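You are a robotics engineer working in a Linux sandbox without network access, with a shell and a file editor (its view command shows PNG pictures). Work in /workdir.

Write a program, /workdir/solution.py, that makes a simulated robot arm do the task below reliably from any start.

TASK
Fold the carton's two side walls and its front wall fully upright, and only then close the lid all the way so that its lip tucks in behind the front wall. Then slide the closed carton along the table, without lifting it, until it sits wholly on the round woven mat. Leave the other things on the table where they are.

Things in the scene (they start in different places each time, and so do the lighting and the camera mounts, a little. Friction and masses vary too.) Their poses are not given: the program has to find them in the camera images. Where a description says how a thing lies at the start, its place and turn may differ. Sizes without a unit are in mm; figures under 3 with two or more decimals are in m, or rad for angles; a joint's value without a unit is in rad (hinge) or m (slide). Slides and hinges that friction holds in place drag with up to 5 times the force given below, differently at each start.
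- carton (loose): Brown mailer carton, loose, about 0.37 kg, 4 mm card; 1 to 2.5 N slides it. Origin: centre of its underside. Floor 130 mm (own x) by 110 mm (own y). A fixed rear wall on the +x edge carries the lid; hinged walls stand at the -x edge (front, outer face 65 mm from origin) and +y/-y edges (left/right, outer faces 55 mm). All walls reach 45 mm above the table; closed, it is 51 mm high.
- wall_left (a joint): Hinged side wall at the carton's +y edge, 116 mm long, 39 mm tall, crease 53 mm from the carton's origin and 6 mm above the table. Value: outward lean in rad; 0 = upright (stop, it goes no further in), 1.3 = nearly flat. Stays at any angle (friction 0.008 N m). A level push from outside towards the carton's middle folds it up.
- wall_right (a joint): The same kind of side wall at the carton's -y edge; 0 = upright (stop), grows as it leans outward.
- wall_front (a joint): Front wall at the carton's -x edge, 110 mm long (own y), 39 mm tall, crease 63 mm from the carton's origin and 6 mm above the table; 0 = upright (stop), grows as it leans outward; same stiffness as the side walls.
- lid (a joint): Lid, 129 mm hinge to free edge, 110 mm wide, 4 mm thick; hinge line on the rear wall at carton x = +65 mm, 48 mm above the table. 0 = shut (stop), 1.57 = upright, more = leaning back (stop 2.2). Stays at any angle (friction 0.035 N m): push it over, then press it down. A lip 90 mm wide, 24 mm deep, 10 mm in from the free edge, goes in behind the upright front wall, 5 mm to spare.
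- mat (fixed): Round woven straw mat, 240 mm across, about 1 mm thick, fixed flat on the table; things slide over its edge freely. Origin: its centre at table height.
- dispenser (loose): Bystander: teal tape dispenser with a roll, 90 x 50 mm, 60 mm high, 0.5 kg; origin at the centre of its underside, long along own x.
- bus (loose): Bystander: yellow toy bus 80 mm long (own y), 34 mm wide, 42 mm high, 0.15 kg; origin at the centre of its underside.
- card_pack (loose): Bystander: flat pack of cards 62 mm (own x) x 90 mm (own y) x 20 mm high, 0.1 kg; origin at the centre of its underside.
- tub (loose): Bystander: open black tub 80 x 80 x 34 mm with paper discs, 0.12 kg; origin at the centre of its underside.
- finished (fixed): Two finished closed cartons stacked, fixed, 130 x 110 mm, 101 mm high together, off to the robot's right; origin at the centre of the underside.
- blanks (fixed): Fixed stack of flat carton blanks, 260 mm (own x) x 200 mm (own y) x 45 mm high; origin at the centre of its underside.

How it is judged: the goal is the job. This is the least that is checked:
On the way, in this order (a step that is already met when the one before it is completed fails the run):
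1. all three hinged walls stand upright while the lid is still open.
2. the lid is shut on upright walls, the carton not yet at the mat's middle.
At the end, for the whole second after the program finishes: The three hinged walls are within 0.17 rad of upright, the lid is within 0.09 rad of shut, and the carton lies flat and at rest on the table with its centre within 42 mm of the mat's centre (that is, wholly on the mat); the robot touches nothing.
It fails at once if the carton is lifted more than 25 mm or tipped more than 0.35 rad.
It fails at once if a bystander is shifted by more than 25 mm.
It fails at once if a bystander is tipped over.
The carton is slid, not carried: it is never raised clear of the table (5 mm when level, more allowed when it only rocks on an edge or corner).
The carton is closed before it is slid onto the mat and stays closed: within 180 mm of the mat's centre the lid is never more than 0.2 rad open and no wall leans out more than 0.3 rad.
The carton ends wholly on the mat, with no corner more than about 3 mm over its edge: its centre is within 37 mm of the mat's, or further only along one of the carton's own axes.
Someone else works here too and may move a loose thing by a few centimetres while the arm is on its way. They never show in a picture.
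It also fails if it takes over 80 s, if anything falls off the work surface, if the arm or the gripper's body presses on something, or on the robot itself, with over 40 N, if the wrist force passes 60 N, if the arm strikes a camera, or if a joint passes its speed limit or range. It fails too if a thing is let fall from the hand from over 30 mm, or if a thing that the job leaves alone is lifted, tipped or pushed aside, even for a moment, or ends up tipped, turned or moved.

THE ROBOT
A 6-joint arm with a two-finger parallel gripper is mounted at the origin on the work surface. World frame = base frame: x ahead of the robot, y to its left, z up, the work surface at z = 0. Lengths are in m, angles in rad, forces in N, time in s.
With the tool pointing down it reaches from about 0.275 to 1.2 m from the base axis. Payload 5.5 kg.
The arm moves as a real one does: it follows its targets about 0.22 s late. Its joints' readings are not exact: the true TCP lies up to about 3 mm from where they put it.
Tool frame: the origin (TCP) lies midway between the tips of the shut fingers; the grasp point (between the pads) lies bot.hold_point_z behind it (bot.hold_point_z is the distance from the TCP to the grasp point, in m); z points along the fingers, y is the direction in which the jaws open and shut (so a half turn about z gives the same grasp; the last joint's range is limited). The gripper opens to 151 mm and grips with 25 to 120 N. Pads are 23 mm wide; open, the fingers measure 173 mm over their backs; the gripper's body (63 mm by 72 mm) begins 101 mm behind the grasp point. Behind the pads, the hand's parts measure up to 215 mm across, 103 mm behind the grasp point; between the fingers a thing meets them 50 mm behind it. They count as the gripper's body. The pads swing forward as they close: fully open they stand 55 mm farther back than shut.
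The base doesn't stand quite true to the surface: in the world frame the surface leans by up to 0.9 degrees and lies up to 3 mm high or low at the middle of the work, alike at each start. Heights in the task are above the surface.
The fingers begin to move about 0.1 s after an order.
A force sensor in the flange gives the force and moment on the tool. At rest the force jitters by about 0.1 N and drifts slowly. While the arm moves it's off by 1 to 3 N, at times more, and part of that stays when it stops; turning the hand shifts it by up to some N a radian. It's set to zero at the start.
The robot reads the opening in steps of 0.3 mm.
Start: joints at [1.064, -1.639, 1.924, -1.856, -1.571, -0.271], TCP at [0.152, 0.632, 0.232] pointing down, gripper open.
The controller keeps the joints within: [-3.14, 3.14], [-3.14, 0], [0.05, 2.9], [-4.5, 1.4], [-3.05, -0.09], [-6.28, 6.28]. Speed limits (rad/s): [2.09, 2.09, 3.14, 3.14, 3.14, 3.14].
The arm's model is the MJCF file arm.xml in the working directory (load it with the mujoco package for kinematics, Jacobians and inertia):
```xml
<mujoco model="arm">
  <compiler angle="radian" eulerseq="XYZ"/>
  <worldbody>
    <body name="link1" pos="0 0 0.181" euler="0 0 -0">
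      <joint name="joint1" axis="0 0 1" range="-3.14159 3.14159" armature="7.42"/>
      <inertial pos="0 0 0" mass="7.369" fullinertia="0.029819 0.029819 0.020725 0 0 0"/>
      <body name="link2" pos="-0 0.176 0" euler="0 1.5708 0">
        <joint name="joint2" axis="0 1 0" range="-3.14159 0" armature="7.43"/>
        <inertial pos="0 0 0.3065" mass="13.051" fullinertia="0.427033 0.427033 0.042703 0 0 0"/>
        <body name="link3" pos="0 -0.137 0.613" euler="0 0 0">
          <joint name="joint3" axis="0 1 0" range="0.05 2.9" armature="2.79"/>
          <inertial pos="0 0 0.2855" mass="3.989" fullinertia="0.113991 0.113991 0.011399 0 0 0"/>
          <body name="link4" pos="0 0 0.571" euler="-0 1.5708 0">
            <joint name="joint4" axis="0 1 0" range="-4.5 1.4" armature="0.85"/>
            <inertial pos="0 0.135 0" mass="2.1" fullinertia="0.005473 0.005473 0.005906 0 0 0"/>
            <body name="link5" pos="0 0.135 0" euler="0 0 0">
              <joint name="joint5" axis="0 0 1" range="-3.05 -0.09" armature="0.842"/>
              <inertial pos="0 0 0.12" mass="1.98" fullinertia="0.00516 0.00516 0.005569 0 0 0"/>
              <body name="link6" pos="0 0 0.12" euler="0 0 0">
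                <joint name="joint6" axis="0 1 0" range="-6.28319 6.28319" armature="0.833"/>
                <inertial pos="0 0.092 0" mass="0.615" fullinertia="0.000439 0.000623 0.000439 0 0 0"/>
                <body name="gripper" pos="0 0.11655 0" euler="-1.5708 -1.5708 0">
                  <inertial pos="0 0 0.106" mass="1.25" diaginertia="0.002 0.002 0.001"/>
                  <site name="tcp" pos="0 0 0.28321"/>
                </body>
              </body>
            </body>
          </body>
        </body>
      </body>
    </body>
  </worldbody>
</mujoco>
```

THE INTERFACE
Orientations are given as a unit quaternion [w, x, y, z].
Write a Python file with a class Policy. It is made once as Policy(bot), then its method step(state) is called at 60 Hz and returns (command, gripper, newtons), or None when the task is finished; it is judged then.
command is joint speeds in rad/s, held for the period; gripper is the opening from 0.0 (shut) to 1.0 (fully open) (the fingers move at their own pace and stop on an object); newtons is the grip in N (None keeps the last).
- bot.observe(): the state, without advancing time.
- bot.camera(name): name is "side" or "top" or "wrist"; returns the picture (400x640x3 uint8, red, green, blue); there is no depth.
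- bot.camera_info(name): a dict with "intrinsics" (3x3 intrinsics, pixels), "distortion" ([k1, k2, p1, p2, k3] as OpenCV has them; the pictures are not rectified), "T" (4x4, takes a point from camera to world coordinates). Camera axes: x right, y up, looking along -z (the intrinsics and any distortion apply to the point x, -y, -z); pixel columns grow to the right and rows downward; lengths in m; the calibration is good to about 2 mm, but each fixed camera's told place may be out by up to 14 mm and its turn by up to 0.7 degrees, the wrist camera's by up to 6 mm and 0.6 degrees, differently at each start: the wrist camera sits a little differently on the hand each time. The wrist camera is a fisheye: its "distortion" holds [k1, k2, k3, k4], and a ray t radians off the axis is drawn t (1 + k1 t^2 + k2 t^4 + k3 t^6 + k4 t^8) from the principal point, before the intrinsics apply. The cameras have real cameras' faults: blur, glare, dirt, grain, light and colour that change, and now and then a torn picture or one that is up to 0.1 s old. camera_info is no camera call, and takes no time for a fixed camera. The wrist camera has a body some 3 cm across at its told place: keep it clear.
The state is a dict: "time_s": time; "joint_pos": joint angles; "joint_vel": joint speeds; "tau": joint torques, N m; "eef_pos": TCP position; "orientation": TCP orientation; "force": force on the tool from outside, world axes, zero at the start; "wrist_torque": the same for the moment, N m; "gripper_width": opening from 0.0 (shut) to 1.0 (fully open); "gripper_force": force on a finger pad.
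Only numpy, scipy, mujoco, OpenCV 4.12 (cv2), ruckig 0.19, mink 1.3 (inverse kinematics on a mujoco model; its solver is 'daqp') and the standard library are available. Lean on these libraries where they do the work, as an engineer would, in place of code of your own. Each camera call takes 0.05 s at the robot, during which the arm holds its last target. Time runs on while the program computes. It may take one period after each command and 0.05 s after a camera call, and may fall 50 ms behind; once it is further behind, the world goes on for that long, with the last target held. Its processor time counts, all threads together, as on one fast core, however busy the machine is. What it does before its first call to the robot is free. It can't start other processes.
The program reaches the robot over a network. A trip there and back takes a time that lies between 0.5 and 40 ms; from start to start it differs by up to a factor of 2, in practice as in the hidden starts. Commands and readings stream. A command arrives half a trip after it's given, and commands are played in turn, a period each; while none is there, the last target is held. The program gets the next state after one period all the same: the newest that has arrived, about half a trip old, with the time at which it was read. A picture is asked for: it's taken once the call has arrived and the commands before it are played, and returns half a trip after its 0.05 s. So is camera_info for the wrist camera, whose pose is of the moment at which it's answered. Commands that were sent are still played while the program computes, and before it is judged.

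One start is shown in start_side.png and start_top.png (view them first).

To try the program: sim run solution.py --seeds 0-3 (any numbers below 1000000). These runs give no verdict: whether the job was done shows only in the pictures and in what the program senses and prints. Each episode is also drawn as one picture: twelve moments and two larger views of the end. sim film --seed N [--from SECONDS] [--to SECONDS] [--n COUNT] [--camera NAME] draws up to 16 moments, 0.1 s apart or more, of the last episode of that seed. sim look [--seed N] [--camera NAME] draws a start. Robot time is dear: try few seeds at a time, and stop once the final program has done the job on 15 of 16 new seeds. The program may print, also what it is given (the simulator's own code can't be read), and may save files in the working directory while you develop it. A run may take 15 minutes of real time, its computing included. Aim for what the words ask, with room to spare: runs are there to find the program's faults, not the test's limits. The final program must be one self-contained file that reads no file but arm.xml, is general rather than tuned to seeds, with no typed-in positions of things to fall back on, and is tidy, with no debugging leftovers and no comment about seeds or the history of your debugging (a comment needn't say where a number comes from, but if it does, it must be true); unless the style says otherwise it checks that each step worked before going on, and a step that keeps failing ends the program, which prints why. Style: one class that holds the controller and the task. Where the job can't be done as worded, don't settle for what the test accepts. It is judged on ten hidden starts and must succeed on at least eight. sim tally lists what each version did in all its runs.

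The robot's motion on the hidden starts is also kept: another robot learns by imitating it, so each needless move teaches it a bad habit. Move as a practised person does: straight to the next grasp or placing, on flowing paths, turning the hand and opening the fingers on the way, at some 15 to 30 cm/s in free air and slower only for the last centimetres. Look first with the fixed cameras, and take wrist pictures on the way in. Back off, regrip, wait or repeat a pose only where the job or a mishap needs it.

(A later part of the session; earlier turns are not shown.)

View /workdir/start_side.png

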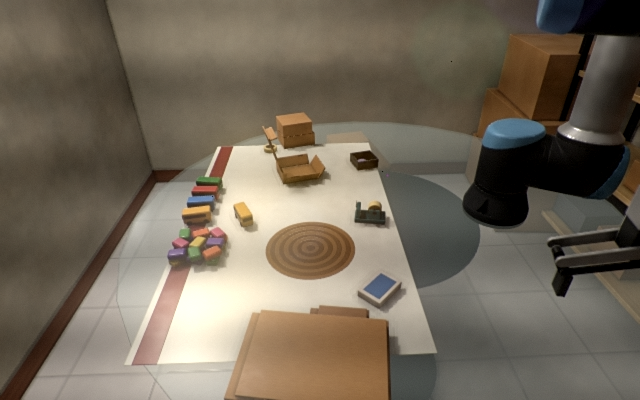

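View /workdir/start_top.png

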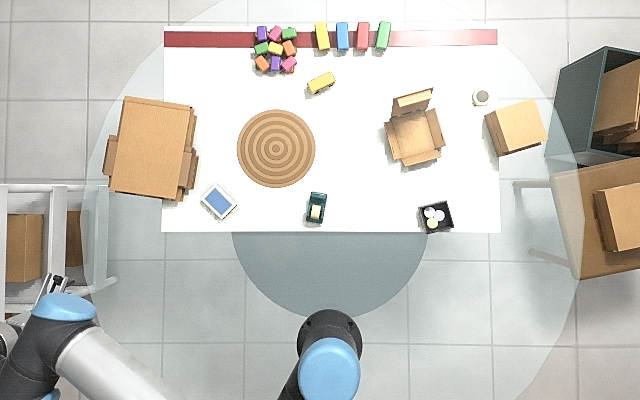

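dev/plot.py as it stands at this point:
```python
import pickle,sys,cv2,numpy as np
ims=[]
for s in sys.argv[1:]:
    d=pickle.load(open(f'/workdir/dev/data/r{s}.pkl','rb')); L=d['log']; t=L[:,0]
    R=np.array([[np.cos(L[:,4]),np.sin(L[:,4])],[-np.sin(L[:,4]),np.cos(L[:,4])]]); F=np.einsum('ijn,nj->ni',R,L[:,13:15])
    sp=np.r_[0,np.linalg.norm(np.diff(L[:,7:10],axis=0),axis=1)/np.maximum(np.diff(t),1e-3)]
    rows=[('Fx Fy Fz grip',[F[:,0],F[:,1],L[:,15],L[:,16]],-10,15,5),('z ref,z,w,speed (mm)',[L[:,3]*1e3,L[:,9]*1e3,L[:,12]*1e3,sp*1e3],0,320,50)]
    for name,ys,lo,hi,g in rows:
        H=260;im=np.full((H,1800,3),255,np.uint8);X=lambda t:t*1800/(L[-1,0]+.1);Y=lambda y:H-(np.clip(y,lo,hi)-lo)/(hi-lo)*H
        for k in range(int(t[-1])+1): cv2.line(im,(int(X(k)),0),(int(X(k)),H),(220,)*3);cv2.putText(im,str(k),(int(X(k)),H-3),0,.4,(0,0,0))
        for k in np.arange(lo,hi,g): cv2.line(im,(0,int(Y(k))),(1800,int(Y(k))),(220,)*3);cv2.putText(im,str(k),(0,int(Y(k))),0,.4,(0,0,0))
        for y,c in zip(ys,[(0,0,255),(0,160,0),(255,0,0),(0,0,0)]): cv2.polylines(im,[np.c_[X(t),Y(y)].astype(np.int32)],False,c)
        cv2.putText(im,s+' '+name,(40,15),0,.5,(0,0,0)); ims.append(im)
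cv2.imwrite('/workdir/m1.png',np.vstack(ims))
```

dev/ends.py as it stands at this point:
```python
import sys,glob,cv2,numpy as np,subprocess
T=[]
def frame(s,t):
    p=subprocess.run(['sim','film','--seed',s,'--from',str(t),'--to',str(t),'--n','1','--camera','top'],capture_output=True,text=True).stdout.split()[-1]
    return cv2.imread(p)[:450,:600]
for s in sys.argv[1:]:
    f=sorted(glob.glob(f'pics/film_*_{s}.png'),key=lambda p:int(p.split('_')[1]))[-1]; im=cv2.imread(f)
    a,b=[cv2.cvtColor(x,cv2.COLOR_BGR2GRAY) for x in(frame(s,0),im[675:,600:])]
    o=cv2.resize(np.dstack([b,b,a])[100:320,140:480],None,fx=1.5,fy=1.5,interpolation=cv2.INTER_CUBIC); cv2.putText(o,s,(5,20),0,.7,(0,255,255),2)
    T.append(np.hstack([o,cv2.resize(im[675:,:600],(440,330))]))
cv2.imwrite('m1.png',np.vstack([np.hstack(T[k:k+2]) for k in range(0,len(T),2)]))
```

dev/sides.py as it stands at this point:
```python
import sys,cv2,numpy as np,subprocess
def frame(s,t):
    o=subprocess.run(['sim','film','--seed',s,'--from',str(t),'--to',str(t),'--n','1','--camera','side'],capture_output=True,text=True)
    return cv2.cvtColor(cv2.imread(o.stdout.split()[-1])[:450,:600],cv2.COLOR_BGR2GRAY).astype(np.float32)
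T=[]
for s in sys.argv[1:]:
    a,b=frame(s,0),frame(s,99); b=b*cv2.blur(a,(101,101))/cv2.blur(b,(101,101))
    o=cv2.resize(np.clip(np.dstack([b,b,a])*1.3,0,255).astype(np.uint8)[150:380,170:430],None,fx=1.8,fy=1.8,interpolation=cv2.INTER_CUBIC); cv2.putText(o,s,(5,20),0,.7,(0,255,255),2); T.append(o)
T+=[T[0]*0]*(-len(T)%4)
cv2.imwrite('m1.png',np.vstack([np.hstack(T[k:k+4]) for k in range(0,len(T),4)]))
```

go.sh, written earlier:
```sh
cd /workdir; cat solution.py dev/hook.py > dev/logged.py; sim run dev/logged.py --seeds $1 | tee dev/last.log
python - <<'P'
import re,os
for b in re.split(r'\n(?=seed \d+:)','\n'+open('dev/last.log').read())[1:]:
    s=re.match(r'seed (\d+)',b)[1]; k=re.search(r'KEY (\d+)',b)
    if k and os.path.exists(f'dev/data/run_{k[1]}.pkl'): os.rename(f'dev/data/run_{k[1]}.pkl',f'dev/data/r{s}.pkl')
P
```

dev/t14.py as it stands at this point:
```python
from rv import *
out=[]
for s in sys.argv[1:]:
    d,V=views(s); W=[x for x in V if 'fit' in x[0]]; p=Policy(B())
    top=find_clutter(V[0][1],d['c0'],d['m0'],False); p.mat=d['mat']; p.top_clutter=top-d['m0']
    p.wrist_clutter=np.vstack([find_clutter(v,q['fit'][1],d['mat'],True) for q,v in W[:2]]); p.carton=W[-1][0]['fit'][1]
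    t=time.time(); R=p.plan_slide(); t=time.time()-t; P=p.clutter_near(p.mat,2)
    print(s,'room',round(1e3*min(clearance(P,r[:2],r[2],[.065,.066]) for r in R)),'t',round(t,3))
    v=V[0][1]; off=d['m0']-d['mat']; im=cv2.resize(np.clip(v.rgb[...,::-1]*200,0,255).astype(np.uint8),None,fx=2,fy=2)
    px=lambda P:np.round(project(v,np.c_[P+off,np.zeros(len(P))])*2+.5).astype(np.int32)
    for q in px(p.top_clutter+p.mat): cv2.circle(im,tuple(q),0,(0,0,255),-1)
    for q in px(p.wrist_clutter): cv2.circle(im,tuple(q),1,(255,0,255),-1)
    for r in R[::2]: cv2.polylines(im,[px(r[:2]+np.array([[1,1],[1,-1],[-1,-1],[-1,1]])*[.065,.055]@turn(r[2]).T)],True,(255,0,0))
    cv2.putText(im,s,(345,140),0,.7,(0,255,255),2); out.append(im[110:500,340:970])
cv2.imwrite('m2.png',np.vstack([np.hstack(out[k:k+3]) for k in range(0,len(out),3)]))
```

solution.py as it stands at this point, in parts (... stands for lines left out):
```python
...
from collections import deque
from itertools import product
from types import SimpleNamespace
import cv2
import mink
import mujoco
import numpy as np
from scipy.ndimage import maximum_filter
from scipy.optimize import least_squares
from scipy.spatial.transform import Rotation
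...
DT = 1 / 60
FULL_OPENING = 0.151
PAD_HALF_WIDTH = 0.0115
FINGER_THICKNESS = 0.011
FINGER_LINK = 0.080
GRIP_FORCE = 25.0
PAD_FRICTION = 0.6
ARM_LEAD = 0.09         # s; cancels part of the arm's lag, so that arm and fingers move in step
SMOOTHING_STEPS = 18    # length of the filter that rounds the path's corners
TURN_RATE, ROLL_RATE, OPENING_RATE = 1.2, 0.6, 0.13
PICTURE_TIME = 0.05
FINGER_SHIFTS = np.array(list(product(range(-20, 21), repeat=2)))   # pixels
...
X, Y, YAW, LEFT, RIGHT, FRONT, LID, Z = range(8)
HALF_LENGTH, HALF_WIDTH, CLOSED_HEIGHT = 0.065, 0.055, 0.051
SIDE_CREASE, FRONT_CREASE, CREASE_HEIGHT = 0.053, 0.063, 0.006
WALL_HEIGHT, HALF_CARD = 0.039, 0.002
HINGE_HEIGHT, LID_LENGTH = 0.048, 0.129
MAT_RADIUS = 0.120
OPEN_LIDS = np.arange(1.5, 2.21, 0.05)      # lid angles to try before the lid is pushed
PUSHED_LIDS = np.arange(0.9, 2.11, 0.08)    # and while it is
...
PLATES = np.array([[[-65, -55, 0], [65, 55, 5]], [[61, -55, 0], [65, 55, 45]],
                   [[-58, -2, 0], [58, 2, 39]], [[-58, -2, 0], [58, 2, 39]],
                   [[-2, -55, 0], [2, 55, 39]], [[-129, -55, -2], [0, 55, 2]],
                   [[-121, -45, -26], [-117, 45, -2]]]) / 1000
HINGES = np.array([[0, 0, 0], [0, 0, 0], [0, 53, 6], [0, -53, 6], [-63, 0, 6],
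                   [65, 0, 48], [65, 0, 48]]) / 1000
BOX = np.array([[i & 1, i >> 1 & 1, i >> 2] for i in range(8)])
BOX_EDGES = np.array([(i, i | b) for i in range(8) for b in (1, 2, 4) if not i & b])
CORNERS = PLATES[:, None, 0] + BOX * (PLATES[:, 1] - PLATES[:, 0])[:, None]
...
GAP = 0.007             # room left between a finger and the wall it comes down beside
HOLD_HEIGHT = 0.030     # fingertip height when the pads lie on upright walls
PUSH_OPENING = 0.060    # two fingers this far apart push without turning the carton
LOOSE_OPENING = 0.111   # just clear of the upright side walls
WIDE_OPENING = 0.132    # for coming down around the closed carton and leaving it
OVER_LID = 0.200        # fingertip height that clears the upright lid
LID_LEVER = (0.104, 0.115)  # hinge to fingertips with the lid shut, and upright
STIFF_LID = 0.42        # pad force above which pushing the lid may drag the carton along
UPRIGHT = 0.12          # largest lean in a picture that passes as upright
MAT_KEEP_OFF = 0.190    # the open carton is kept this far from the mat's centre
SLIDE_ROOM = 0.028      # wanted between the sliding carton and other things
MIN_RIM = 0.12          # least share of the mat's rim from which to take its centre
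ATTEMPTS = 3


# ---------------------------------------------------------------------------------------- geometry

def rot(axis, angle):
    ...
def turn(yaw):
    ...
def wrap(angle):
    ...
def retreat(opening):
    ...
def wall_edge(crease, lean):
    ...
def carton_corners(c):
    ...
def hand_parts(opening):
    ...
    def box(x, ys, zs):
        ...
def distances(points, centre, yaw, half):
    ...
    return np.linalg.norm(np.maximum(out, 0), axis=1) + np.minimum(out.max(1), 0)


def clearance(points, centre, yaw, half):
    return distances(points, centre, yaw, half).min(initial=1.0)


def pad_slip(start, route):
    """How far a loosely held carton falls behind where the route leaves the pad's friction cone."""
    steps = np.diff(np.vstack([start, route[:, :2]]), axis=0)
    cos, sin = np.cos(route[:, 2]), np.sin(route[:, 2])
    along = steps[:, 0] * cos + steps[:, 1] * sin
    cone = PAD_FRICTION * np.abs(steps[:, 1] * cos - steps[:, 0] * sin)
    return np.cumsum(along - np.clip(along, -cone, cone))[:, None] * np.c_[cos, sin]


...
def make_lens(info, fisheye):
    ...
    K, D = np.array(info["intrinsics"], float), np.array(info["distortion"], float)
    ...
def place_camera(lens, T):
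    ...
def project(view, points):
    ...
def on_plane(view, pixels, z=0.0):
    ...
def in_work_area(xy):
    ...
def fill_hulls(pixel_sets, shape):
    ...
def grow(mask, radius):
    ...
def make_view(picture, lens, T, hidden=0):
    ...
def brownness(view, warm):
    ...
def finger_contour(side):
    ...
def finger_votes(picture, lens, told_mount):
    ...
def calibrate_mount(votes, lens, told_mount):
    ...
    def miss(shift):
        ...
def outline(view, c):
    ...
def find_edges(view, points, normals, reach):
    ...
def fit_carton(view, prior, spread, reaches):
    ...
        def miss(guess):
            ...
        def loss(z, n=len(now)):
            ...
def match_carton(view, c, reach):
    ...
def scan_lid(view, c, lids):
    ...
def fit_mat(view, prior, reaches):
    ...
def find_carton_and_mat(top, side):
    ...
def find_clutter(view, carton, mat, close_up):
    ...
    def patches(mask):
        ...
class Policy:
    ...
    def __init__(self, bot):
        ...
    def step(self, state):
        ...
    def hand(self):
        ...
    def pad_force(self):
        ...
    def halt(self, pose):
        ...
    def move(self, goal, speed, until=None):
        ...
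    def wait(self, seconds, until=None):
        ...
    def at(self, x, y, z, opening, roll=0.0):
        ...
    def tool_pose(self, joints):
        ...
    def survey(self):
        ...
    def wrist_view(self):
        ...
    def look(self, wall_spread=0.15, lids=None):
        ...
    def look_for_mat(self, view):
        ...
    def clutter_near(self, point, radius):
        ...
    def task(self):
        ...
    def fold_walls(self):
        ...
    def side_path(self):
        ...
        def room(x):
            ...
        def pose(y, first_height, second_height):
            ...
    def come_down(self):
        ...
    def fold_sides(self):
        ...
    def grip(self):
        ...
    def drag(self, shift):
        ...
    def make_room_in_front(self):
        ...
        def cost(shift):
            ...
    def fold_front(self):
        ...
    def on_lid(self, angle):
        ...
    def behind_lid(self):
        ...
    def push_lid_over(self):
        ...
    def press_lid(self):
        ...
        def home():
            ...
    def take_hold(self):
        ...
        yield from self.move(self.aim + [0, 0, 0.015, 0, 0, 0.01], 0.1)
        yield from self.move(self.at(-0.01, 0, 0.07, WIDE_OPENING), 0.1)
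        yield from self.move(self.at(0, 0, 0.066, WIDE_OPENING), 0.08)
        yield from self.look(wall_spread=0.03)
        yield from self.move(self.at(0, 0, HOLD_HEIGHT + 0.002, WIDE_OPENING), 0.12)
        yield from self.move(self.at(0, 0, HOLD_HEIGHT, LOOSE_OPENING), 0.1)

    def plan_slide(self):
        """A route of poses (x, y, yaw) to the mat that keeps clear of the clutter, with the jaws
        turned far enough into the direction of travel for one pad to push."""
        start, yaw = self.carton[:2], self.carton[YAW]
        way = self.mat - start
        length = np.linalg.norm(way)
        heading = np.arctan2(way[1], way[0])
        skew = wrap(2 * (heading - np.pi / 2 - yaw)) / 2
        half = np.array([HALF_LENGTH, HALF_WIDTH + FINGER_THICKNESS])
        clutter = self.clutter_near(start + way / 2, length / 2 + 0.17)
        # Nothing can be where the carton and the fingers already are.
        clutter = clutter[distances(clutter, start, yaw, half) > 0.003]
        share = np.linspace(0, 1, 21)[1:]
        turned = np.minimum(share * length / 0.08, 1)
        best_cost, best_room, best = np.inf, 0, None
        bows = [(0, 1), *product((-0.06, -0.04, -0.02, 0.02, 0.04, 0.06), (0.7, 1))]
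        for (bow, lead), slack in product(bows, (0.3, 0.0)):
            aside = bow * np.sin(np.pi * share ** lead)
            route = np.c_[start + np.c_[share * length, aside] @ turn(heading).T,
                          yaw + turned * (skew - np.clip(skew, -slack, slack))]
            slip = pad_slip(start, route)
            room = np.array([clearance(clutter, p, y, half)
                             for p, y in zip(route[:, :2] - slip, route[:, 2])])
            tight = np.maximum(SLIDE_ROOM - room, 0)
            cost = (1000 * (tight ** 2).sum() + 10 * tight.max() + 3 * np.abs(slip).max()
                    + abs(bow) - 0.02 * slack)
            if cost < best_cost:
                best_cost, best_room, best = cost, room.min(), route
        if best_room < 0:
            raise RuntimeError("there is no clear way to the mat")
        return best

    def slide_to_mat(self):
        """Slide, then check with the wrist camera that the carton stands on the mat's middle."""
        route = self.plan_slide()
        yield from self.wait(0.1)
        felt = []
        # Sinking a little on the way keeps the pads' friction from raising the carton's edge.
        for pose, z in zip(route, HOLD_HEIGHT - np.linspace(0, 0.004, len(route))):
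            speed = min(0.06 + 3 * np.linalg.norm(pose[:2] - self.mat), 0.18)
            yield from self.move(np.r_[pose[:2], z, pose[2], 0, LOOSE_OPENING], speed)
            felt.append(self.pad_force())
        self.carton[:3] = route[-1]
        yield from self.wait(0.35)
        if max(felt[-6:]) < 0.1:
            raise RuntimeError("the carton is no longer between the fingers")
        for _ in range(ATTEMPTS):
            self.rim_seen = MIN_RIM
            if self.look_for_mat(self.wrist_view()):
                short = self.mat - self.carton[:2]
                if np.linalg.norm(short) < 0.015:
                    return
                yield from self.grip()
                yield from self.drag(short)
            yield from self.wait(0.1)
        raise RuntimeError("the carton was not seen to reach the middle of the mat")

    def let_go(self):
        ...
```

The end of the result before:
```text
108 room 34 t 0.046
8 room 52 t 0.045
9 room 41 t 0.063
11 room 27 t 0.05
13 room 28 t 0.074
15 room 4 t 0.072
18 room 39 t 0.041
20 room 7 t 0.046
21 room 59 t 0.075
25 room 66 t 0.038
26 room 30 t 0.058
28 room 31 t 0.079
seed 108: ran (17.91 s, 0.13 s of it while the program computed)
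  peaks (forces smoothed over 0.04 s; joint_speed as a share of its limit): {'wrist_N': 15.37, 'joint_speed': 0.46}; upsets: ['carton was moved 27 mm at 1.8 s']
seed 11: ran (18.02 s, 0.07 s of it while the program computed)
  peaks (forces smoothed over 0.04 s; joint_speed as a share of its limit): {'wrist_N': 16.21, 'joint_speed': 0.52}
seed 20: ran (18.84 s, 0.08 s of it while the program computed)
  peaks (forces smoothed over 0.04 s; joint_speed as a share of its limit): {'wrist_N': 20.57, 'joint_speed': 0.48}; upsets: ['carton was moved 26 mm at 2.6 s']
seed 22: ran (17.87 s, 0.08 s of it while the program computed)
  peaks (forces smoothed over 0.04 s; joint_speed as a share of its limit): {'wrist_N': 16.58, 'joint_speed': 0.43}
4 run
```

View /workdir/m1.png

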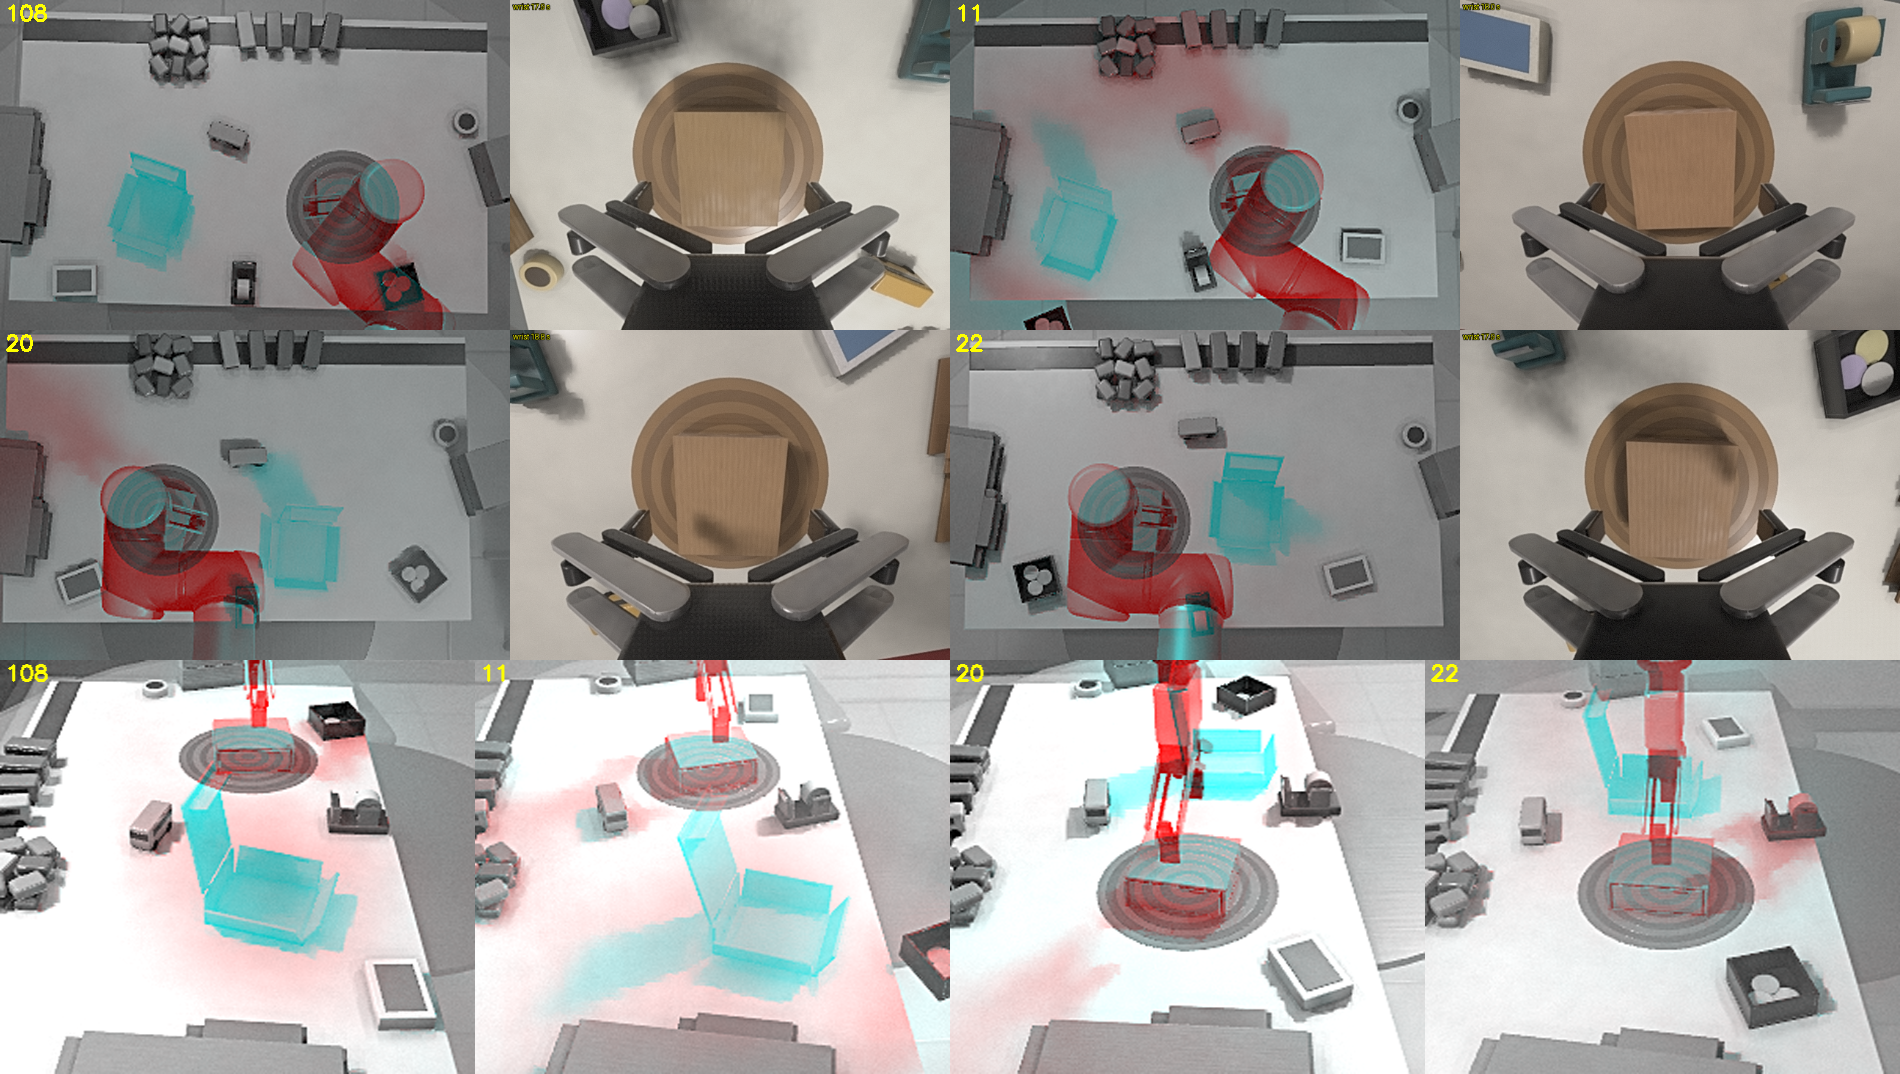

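```bash
cd /workdir; python - <<'E'
t=open('solution.py').read()
def rep(a,b):
    global t
    assert t.count(a)==1,(t.count(a),a); t=t.replace(a,b)
def between(a,b,new):
    global t
    i=t.index(a); j=t.index(b,i) if b else len(t); t=t[:i]+new+t[j:]
between("def pad_slip","# -------",'''def pad_slips(start, route):
    """How far, at each step of a route, a loosely held carton would slip along the pushing pad."""
    steps = np.diff(np.vstack([start, route[:, :2]]), axis=0)
    cos, sin = np.cos(route[:, 2]), np.sin(route[:, 2])
    along = steps[:, 0] * cos + steps[:, 1] * sin
    across = steps[:, 1] * cos - steps[:, 0] * sin
    return np.maximum(np.abs(along) - PAD_FRICTION * np.abs(across), 0)


''')
between("    def plan_slide","        self.carton[:3] = route[-1]",'''    def plan_slide(self):
        """A route of poses (x, y, yaw) to the mat that keeps clear of the clutter, with the jaws
        turning into the direction of travel, and whether its lead-in needs a firm grip."""
        start, yaw = self.carton[:2], self.carton[YAW]
        way = self.mat - start
        length = np.linalg.norm(way)
        heading = np.arctan2(way[1], way[0])
        skew = wrap(2 * (heading - np.pi / 2 - yaw)) / 2
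        half = np.array([HALF_LENGTH, HALF_WIDTH + FINGER_THICKNESS])
        clutter = self.clutter_near(start + way / 2, length / 2 + 0.17)
        # Nothing can be where the carton and the fingers already are.
        clutter = clutter[distances(clutter, start, yaw, half) > 0.003]
        share = np.linspace(0, 1, 21)[1:]
        lead_in = np.minimum(share * length / LEAD_IN, 1)
        options = []
        bows = [(0, 1), *product((-0.06, -0.04, -0.02, 0.02, 0.04, 0.06), (0.55, 0.9))]
        for (bow, early), slack in product(bows, (0.3, 0.0)):
            aside = bow * np.sin(np.pi * share ** early)
            route = np.c_[start + np.c_[share * length, aside] @ turn(heading).T,
                          yaw + lead_in * (skew - np.clip(skew, -slack, slack))]
            slips = pad_slips(start, route)
            firm = slips[lead_in < 1].sum() > 0.003
            slip = np.cumsum(slips * (lead_in == 1) if firm else slips)
            room = np.array([clearance(clutter, p[:2], p[2], half) for p in route])
            tight = np.maximum(SLIDE_ROOM + slip - room, 0)
            cost = (1000 * (tight ** 2).sum() + 10 * tight.max() + 5 * slip[-1] + 0.03 * firm
                    + abs(bow) - 0.02 * slack)
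            options.append((cost, room.min(), route, firm))
        _, room, route, firm = min(options, key=lambda option: option[0])
        if room < 0:
            raise RuntimeError("there is no clear way to the mat")
        return route, firm

    def slide_to_mat(self):
        """Slide, then check with the wrist camera that the carton stands on the mat's middle."""
        route, firm = self.plan_slide()
        yield from self.wait(0.3 if firm else 0.1)
        if firm:
            yield from self.grip()
        felt = []
        for pose in route:
            if np.linalg.norm(self.hand()[:2] - self.carton[:2]) > 0.8 * LEAD_IN:
                self.squeeze = 0.0
            # Sinking a little keeps the loose pad's friction from raising the carton's edge.
            z = self.aim[2] - (0 if self.squeeze else 0.0002)
            speed = min(0.06 + 3 * np.linalg.norm(pose[:2] - self.mat), 0.18)
            yield from self.move(np.r_[pose[:2], z, pose[2], 0, LOOSE_OPENING], speed)
            felt.append(self.pad_force())
''')
rep("MIN_RIM = 0.12","LEAD_IN = 0.080         # first part of the slide, over which the jaws turn into the way\nMIN_RIM = 0.12")
open('solution.py','w').write(t)
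E
awk 'length>101{print FILENAME": "FNR": "length}' solution.py; cd dev; sed -i "s/R=p.plan_slide()/R,firm=p.plan_slide()/; s/print(s,'room'/print(s,firm,round(pad_slips(p.carton[:2],R).sum()*1e3),'room'/" t14.py; python t14.py 108 8 9 11 13 15 18 20 21 25 26 28; cd ..; bash dev/go.sh 15,20 | grep -v " fit \|mat \["; python dev/plot.py 15 20; cp m1.png m2.png; python dev/ends.py 15 20; cp m1.png m3.png; python dev/sides.py 15 20;  python -c "
import cv2,numpy as np
cv2.imwrite('m1.png',np.vstack([cv2.resize(x,(1800,x.shape[0])) for x in map(cv2.imread,('m2.png','m3.png','m1.png'))]))"
```

View /workdir/m1.png

```text
108 False 0 room 34 t 0.044
8 False 0 room 52 t 0.042
9 False 0 room 41 t 0.048
11 True 32 room 30 t 0.043
13 False 0 room 28 t 0.066
15 True 22 room 28 t 0.041
18 False 0 room 39 t 0.037
20 True 41 room 33 t 0.044
21 False 0 room 59 t 0.046
25 False 0 room 66 t 0.033
26 False 0 room 28 t 0.047
28 False 0 room 29 t 0.056
seed 15: ran (18.44 s, 0.13 s of it while the program computed)
  peaks (forces smoothed over 0.04 s; joint_speed as a share of its limit): {'wrist_N': 15.26, 'joint_speed': 0.44}
  printed:
    KEY 689251 [ 0.488  0.086 -0.621  0.722  0.626  0.743  1.843  0.   ] [ 0.553 -0.182] n 3
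    3.69-5.66 fold_sides hand [ 28.641 108.36 ] F [-1.2 -1.8 -2.7] [3.3 0.9 6.3] g 7.4
    5.66-7.99 fold_front hand [34.402 60.019] F [  0.   -3.2 -23.6] [10.8  0.   0. ] g 29.5
    9.28-10.58 push_lid_over hand [157.777  60.019] F [-0.9 -2.5 -1.6] [3.1 0.8 2.1] g 0.4
    10.58-12.30 press_lid hand [51.867 60.019] F [-2.  -0.7 -1.8] [0.3 1.4 1.4] g 1.4
    12.30-13.57 take_hold hand [ 43.757 131.718] F [-6.  -1.7 -7.4] [ 3.1  1.3 10.2] g 8.0
    13.57-16.29 slide_to_mat hand [ 27.551 110.955] F [-5.7 -0.3 -0.6] [ 2.   5.3 13.2] g 32.9
seed 20: ran (19.17 s, 0.12 s of it while the program computed)
  peaks (forces smoothed over 0.04 s; joint_speed as a share of its limit): {'wrist_N': 20.64, 'joint_speed': 0.48}; upsets: ['carton was moved 26 mm at 2.7 s']
  printed:
    KEY 442320 [ 0.464 -0.15  -0.068  0.537  0.563  0.42   1.729  0.   ] [0.533 0.149] n 3
    4.41-6.21 fold_sides hand [ 28.555 108.36 ] F [-1.1 -3.6 -3.5] [1.1 5.5 5.3] g 6.6
    6.21-6.74 make_room_in_front hand [ 28.666 107.711] F [ -2.4  -3.1 -15.1] [4.5 1.8 0. ] g 29.3
    6.74-8.84 fold_front hand [34.413 60.019] F [ -2.8  -4.5 -11.6] [6.1 0.9 5. ] g 29.4
    10.13-11.25 push_lid_over hand [157.916  60.019] F [-0.8 -1.5 -0.8] [2.6 0.6 2.9] g 0.2
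    11.25-13.00 press_lid hand [51.573 60.019] F [-1.1 -2.2 -2.9] [1.3 1.4 0. ] g 0.3
    13.00-14.27 take_hold hand [ 43.75  131.718] F [-6.  -1.4 -5. ] [ 3.   3.3 12.3] g 8.2
    14.27-17.02 slide_to_mat hand [ 27.707 110.955] F [-6.5 -4.6 -0.8] [ 1.3  2.8 14. ] g 32.9
seed 15 drawn, picture: /workdir/pics/film_56_15.png
seed 20 drawn, picture: /workdir/pics/film_56_20.png
2 run
```

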